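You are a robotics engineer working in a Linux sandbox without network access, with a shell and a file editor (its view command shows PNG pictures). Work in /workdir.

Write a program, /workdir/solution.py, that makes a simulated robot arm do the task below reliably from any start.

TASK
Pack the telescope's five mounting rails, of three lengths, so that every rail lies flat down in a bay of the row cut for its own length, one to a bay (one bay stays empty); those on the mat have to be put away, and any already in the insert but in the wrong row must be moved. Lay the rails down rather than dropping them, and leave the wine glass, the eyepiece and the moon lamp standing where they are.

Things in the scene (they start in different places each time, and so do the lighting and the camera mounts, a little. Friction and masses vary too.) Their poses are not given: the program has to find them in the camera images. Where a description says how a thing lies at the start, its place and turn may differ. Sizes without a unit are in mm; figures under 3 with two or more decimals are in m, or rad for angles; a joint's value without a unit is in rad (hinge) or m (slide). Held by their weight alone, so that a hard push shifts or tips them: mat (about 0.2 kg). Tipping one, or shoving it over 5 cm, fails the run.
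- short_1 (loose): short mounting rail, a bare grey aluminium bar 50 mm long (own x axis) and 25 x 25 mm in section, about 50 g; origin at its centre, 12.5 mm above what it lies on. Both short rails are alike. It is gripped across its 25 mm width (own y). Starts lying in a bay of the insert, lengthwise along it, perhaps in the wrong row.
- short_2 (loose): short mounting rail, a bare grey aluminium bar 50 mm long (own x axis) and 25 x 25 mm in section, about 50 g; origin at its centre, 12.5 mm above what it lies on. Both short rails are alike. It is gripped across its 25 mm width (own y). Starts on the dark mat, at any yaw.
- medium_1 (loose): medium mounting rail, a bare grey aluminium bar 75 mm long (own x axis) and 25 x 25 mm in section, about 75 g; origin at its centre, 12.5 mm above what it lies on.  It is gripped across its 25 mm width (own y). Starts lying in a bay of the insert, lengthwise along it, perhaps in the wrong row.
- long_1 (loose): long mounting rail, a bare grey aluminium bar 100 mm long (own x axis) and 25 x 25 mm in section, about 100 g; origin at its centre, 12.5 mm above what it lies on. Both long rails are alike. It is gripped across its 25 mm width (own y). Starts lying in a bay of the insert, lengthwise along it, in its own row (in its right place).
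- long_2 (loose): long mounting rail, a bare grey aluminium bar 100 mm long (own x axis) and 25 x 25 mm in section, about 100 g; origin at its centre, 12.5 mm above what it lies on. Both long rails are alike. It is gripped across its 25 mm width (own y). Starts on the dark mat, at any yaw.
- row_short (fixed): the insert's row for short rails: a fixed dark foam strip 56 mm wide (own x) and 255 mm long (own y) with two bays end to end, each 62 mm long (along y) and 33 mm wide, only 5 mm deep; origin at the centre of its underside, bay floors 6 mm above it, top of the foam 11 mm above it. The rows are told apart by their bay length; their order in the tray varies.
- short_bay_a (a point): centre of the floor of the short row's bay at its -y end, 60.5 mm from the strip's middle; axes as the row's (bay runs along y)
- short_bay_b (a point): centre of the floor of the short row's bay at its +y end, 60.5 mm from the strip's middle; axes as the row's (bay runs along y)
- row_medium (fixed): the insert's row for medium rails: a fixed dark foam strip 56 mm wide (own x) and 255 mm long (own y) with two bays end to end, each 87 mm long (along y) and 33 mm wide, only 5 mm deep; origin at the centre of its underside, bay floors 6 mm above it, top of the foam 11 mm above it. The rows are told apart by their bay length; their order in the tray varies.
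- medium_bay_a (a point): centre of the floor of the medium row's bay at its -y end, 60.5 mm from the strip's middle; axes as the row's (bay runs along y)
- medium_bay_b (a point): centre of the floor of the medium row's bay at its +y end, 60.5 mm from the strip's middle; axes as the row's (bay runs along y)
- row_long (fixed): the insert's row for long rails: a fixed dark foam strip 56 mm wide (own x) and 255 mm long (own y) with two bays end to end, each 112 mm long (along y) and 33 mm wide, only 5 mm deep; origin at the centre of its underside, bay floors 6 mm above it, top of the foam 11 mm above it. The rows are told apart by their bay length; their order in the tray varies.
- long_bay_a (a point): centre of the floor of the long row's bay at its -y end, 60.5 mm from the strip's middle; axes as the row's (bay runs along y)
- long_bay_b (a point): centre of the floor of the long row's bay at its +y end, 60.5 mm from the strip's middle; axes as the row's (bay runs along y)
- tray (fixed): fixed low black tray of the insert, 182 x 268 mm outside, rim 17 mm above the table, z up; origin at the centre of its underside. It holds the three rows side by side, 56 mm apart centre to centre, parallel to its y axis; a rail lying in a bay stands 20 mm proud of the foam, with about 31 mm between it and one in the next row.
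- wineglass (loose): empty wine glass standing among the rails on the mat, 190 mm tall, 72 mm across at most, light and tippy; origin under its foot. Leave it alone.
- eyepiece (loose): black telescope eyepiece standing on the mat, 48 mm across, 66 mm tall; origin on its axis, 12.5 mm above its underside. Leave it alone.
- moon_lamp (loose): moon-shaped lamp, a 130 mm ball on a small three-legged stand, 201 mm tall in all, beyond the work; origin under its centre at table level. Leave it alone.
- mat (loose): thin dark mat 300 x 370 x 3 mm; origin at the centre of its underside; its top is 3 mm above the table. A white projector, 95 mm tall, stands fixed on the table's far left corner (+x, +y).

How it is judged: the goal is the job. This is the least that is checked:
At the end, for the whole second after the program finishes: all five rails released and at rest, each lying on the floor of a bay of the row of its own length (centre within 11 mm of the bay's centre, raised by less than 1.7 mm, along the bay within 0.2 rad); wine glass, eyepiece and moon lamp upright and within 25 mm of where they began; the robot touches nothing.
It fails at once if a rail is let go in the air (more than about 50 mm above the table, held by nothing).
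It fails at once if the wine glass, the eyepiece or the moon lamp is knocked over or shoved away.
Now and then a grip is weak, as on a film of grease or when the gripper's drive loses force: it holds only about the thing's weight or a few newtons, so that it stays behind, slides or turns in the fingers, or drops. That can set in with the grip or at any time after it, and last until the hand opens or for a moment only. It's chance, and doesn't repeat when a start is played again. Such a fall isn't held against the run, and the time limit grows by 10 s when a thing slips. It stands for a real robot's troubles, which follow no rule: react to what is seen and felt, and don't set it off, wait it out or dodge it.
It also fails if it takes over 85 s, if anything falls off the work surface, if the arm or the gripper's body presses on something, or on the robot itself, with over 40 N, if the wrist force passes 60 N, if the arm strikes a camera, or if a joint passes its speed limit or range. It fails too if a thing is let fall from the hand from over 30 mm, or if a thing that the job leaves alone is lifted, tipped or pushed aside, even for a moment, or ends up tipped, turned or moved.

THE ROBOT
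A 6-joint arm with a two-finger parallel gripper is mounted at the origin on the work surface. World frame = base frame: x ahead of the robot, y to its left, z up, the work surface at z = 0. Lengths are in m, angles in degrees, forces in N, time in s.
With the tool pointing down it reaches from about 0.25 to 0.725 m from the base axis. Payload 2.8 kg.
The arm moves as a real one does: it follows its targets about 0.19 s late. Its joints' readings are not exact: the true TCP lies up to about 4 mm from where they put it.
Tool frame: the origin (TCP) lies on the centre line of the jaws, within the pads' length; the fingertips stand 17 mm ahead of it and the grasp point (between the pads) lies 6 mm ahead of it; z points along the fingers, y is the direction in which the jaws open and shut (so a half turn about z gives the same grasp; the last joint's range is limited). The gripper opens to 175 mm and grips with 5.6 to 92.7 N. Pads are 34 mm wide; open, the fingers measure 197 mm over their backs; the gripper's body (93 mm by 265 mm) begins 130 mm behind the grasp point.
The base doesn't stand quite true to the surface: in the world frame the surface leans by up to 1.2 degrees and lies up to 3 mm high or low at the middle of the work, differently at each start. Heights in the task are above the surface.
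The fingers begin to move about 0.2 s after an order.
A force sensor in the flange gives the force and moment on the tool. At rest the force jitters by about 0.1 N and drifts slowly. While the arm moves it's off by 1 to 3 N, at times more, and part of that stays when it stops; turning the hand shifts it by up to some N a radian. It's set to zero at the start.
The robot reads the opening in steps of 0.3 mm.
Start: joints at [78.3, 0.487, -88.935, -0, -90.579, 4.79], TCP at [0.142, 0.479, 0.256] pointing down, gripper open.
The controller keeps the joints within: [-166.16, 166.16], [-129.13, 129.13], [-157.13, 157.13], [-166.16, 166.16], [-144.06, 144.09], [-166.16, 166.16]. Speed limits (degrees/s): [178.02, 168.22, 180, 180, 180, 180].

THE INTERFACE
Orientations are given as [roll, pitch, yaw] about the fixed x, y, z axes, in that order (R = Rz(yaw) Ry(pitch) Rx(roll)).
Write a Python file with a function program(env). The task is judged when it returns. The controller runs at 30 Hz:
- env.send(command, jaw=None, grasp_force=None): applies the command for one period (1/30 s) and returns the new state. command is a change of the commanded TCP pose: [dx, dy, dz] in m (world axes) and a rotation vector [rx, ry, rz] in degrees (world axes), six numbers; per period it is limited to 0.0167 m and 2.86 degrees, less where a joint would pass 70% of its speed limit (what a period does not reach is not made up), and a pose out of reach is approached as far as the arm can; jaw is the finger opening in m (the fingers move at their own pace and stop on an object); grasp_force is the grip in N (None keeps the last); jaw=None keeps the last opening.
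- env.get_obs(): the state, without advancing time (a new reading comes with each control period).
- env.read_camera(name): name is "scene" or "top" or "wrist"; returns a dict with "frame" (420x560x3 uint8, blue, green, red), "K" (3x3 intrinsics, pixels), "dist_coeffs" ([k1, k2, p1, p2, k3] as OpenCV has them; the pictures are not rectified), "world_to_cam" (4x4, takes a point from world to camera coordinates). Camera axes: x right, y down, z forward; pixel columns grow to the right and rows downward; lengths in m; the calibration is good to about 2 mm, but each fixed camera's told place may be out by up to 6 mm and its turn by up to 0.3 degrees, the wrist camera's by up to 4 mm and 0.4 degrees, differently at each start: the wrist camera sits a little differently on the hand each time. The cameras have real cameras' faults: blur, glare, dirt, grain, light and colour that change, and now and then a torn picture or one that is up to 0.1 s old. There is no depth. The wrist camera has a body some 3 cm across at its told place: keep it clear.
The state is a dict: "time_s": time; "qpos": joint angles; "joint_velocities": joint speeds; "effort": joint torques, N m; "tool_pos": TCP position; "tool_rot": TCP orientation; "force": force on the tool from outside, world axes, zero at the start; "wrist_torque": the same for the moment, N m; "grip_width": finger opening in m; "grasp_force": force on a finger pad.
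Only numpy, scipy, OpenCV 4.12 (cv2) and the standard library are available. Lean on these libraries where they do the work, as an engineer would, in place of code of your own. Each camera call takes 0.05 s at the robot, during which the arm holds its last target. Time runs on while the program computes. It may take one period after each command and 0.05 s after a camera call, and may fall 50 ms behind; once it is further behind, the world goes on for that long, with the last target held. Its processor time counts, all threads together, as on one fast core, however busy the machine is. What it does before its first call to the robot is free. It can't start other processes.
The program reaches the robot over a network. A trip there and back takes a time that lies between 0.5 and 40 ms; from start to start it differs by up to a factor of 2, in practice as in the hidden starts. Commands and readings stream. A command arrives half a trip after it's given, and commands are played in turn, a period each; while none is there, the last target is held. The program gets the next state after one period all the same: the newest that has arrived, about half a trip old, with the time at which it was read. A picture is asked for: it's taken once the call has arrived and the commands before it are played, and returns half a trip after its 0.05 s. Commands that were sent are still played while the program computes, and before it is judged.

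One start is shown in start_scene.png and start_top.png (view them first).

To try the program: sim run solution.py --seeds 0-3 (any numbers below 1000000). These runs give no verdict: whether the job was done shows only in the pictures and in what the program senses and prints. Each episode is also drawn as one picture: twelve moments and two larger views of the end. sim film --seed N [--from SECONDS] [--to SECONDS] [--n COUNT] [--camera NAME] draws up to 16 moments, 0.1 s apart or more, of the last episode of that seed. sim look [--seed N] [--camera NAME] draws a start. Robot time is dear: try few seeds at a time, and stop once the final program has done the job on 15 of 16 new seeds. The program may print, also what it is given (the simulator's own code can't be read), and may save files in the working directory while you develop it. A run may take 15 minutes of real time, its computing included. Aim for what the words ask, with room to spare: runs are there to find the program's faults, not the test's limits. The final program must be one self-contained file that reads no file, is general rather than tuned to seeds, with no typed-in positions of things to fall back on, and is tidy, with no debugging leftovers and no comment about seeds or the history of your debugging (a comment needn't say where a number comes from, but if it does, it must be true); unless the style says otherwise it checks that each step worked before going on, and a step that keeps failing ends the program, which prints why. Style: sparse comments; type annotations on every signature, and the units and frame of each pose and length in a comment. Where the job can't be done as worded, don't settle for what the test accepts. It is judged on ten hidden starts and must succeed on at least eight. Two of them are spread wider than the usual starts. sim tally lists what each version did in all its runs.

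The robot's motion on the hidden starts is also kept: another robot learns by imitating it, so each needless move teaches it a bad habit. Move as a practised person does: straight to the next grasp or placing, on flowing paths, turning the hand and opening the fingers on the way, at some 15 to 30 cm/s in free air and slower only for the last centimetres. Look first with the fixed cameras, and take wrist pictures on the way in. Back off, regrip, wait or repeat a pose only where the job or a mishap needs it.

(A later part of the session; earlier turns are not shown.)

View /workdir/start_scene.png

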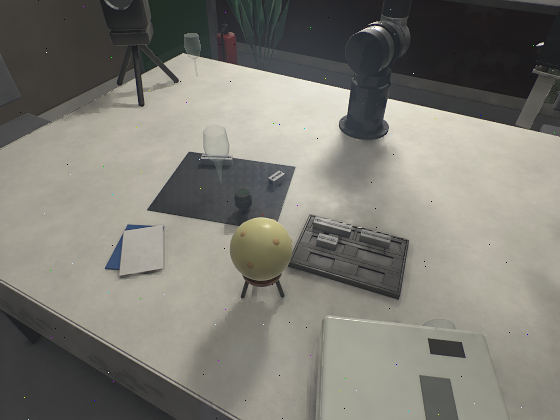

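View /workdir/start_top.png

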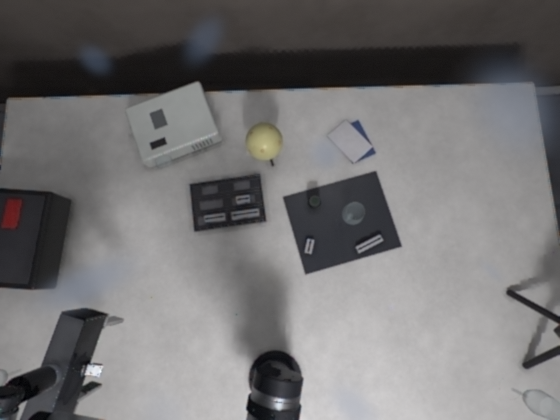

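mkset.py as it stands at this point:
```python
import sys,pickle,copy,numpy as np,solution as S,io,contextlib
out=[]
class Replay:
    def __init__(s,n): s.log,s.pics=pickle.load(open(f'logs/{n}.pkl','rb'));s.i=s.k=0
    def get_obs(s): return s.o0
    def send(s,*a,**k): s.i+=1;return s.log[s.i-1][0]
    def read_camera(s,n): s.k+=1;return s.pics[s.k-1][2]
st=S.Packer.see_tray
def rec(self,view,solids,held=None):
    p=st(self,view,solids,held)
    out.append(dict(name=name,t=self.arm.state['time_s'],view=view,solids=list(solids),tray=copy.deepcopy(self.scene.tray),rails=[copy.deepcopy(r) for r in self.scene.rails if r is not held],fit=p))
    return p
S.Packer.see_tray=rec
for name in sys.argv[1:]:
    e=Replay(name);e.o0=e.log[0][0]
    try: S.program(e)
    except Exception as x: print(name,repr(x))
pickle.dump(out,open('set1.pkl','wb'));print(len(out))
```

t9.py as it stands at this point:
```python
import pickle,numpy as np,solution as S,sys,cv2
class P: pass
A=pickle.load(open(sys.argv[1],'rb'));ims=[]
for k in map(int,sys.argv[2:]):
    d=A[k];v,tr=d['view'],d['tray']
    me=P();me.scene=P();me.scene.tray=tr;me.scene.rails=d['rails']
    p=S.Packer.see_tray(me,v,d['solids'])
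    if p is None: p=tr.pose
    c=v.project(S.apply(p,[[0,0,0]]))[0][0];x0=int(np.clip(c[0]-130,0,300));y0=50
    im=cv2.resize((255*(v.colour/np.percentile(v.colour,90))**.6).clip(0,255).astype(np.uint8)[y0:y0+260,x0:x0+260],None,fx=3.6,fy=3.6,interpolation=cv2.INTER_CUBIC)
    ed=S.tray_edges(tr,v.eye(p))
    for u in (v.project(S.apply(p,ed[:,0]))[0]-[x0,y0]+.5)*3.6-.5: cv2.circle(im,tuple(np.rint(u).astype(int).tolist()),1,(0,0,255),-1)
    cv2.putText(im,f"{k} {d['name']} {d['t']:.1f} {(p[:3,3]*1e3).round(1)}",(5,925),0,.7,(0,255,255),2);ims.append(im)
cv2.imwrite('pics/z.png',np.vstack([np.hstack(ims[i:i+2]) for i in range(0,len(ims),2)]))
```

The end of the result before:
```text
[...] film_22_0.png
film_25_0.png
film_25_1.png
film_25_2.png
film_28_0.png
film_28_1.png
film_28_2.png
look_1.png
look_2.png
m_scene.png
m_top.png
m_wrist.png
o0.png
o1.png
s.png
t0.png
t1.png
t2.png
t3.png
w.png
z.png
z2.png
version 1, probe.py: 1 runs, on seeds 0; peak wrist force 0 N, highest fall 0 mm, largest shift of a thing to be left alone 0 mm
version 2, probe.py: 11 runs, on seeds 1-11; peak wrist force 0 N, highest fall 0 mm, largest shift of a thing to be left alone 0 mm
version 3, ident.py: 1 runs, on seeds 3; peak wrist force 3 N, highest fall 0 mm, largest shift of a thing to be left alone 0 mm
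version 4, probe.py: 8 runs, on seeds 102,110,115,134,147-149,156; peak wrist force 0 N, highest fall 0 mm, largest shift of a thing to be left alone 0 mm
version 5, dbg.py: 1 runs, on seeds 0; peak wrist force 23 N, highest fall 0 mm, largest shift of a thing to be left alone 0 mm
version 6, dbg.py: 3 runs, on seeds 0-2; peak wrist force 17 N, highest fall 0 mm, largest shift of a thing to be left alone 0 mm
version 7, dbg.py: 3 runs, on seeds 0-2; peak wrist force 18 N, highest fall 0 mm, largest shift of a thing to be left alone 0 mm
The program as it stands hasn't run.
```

```bash
cd /workdir && cp solution.py v7.py && cat > mkset2.py <<'E'
import sys,pickle,copy,numpy as np,solution as S
G=[];F=[];R=[]
class Replay:
    def __init__(s,n): s.log,s.pics=pickle.load(open(f'logs/{n}.pkl','rb'));s.i=s.k=0
    def get_obs(s): return s.o0
    def send(s,*a,**k): s.i+=1;return s.log[s.i-1][0]
    def read_camera(s,n): s.k+=1;return s.pics[s.k-1][2]
sg,ff,sr=S.see_grip,S.find_fallen,S.see_rail
T=lambda: e.log[e.i-1][0]['time_s']
def rg(view,hand,hidden,job):
    G.append(dict(name=name,t=T(),view=view,hand=hand,hidden=hidden,job=copy.deepcopy(job))); return sg(view,hand,hidden,job)
inside=[0]
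def rf(view,hidden,rail,scene):
    r,sc=copy.deepcopy((rail,scene));F.append(dict(name=name,t=T(),view=view,hidden=hidden,rail=r,scene=sc)); inside[0]=1; x=ff(view,hidden,rail,scene); inside[0]=0; return x
def rr(view,rail,hidden):
    x=sr(view,rail,hidden)
    if not inside[0]: R.append(dict(name=name,t=T(),view=view,hidden=hidden,rail=copy.deepcopy(rail),fit=x))
    return x
S.see_grip,S.find_fallen,S.see_rail=rg,rf,rr
for name in sys.argv[1:]:
    e=Replay(name);e.o0=e.log[0][0]
    try: S.program(e)
    except Exception as x: print(name,repr(x))
pickle.dump((G,F,R),open('set2.pkl','wb'));print(len(G),len(F),len(R))
E
export OMP_NUM_THREADS=1 OPENBLAS_NUM_THREADS=1; python3 mkset2.py 174d1 4d030 b00fe
cat > t10.py <<'E'
import pickle,numpy as np,cv2,solution as S
np.set_printoptions(precision=1,suppress=True,linewidth=160)
G,F,R=pickle.load(open('set2.pkl','rb'))
ims=[]
for k,g in enumerate(G):
    v=g['view'];job=g['job'];pose=g['hand']@job.grip
    im=(255*(v.colour/np.percentile(v.colour,98))**.7).clip(0,255).astype(np.uint8)
    im=cv2.resize(im,None,fx=2,fy=2,interpolation=cv2.INTER_CUBIC)
    e=S.rail_edges(job.rail.length,v.eye(pose),-1,True)
    for p in v.project(S.apply(pose,e[:,0]))[0]:
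        hid=g['hidden'][int(np.clip(p[1],0,419)),int(np.clip(p[0],0,559))]
        cv2.circle(im,tuple(np.int32(p*2+.5)),1,(255,0,0) if hid else (0,0,255),-1)
    im=im[330:660,440:680].copy();cv2.putText(im,f"{k} {g['name']} {g['t']:.1f}",(2,14),0,.5,(0,255,0),1);ims.append(im)
while len(ims)%8: ims.append(ims[0]*0)
cv2.imwrite('pics/z.png',np.vstack([np.hstack(ims[i:i+8]) for i in range(0,len(ims),8)]))
E
python3 t10.py
```

View /workdir/pics/z.png

```text
the 100 mm rail slipped out of the fingers
the 100 mm rail is not lying in its bay
all five rails lie in bays of their own rows
the 50 mm rail has moved in the fingers
laying the 50 mm rail: the goal is not where it was, 68 mm above the bay's floor
the 50 mm rail has moved in the fingers
laying the 50 mm rail: the goal is not where it was, 77 mm above the bay's floor
the 50 mm rail has moved in the fingers
laying the 50 mm rail: the goal is not where it was, 79 mm above the bay's floor
all five rails lie in bays of their own rows
all five rails lie in bays of their own rows
25 1 43
```

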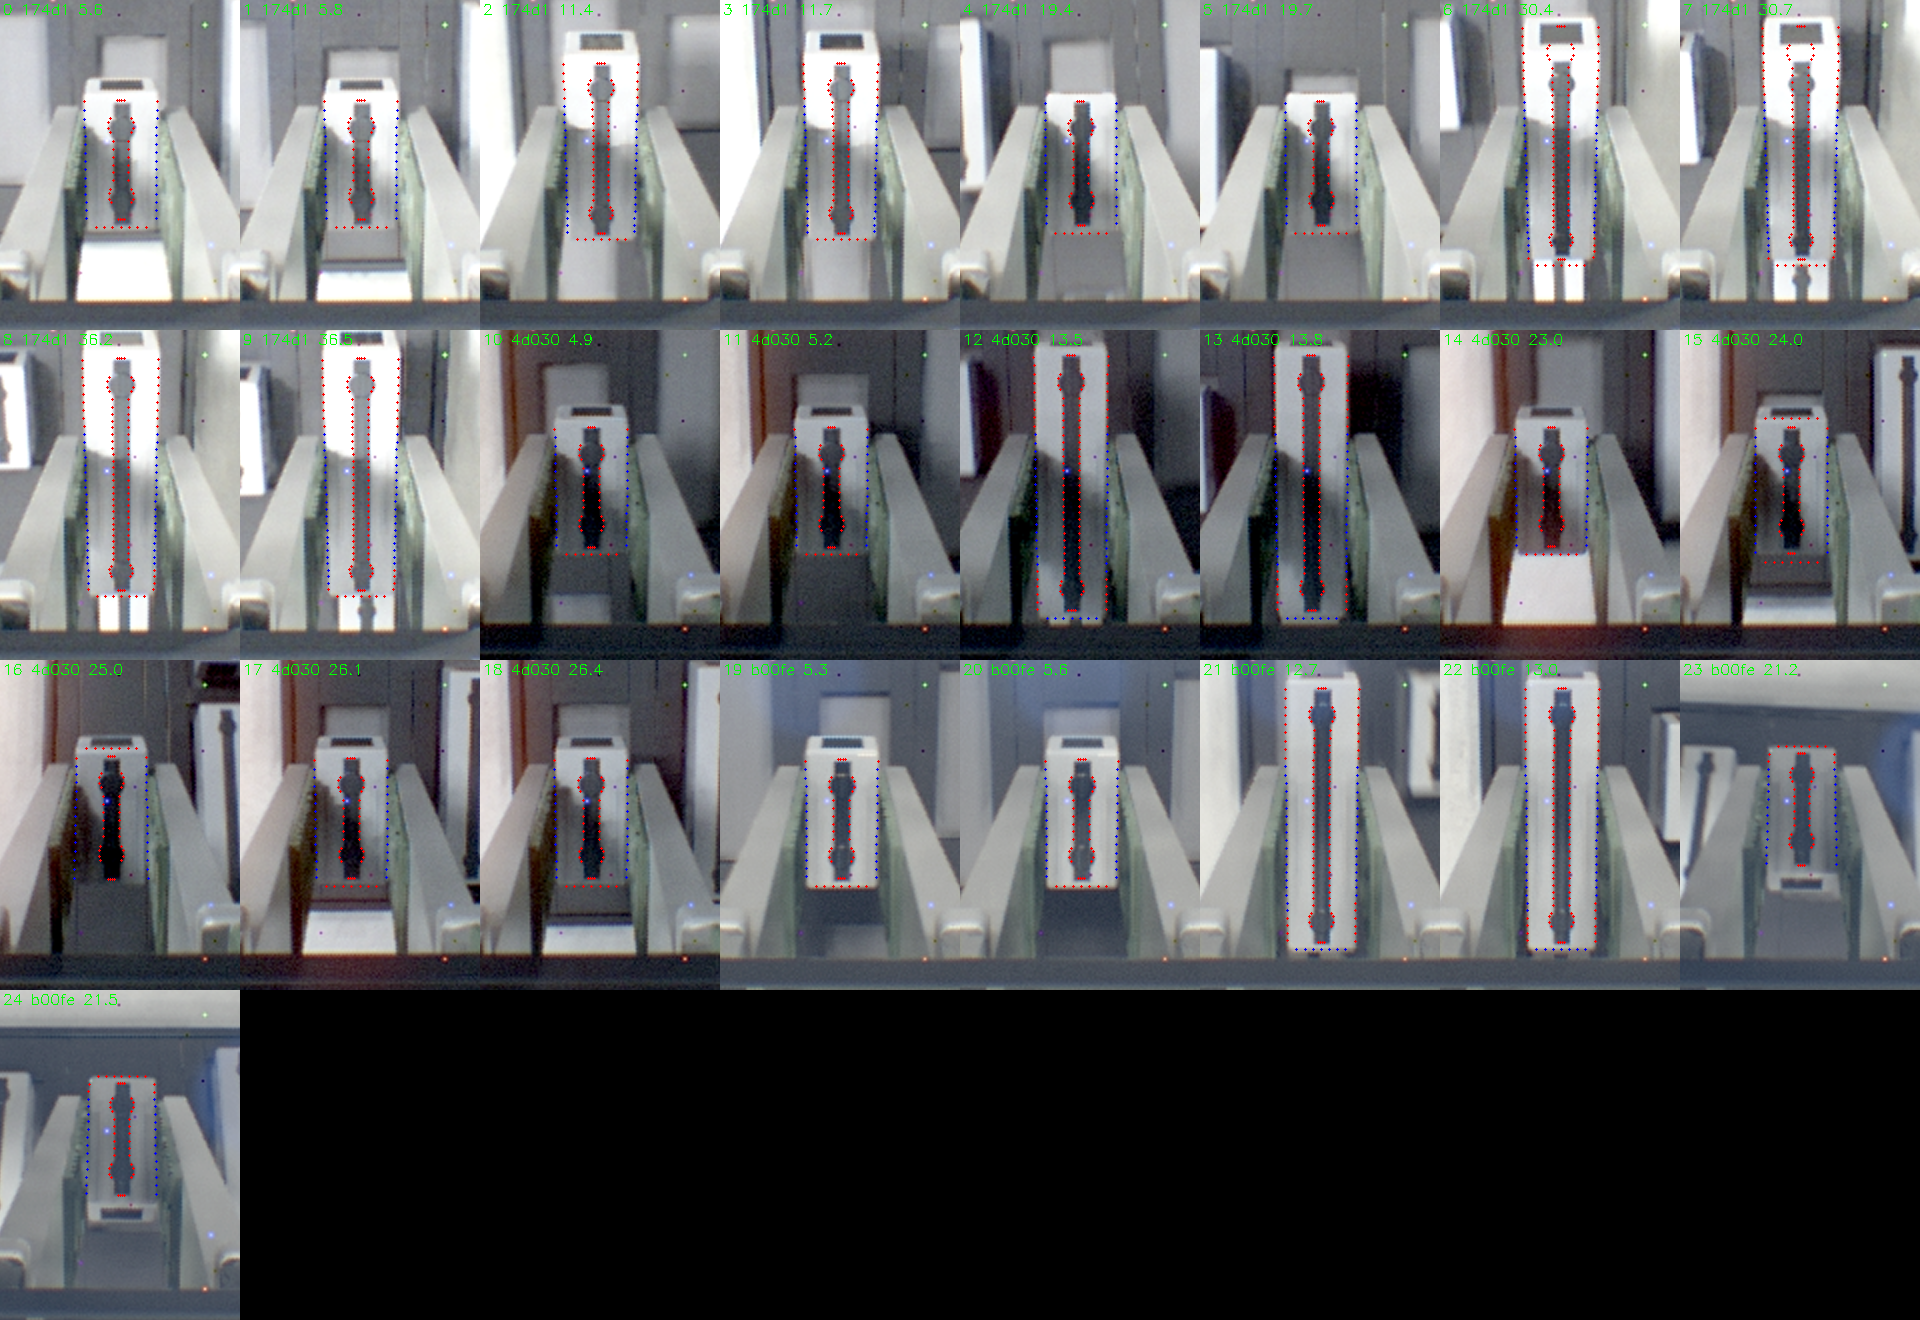

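```bash
cd /workdir && cat > t11.py <<'E'
import pickle,numpy as np,cv2,solution as S
G,F,R=pickle.load(open('set2.pkl','rb'))
ims=[]
for g in R:
    pose=g['fit'][0]
    if pose is None: continue
    v=g['view'];L=g['rail'].length;eye=v.eye(pose);s=np.sign(eye[0])
    d=eye-(s*L/2,0,0);a=np.degrees(np.arcsin(s*d[0]/np.linalg.norm(d)))
    if a<14: continue
    P=np.eye(4);P[:3,:3]=np.array([[0,1,0],[0,0,-1],[-1,0,0]]).T;P[0,3]=s*L/2
    im=v.rectify(v.grey,pose@P,(0.02,0.02),0.0002);im=(im/im.max()*255).astype(np.uint8);im=cv2.cvtColor(im,8)
    cv2.rectangle(im,(100-62,100-62),(162,162),(0,0,255));cv2.rectangle(im,(100-38,100-38),(138,138),(0,255,0))
    cv2.putText(im,f'{a:.0f}',(2,14),0,.5,(0,255,255));ims.append(im)
while len(ims)%7: ims.append(ims[0]*0)
cv2.imwrite('pics/z.png',np.vstack([np.hstack(ims[i:i+7]) for i in range(0,len(ims),7)]))
E
python3 t11.py
```

View /workdir/pics/z.png

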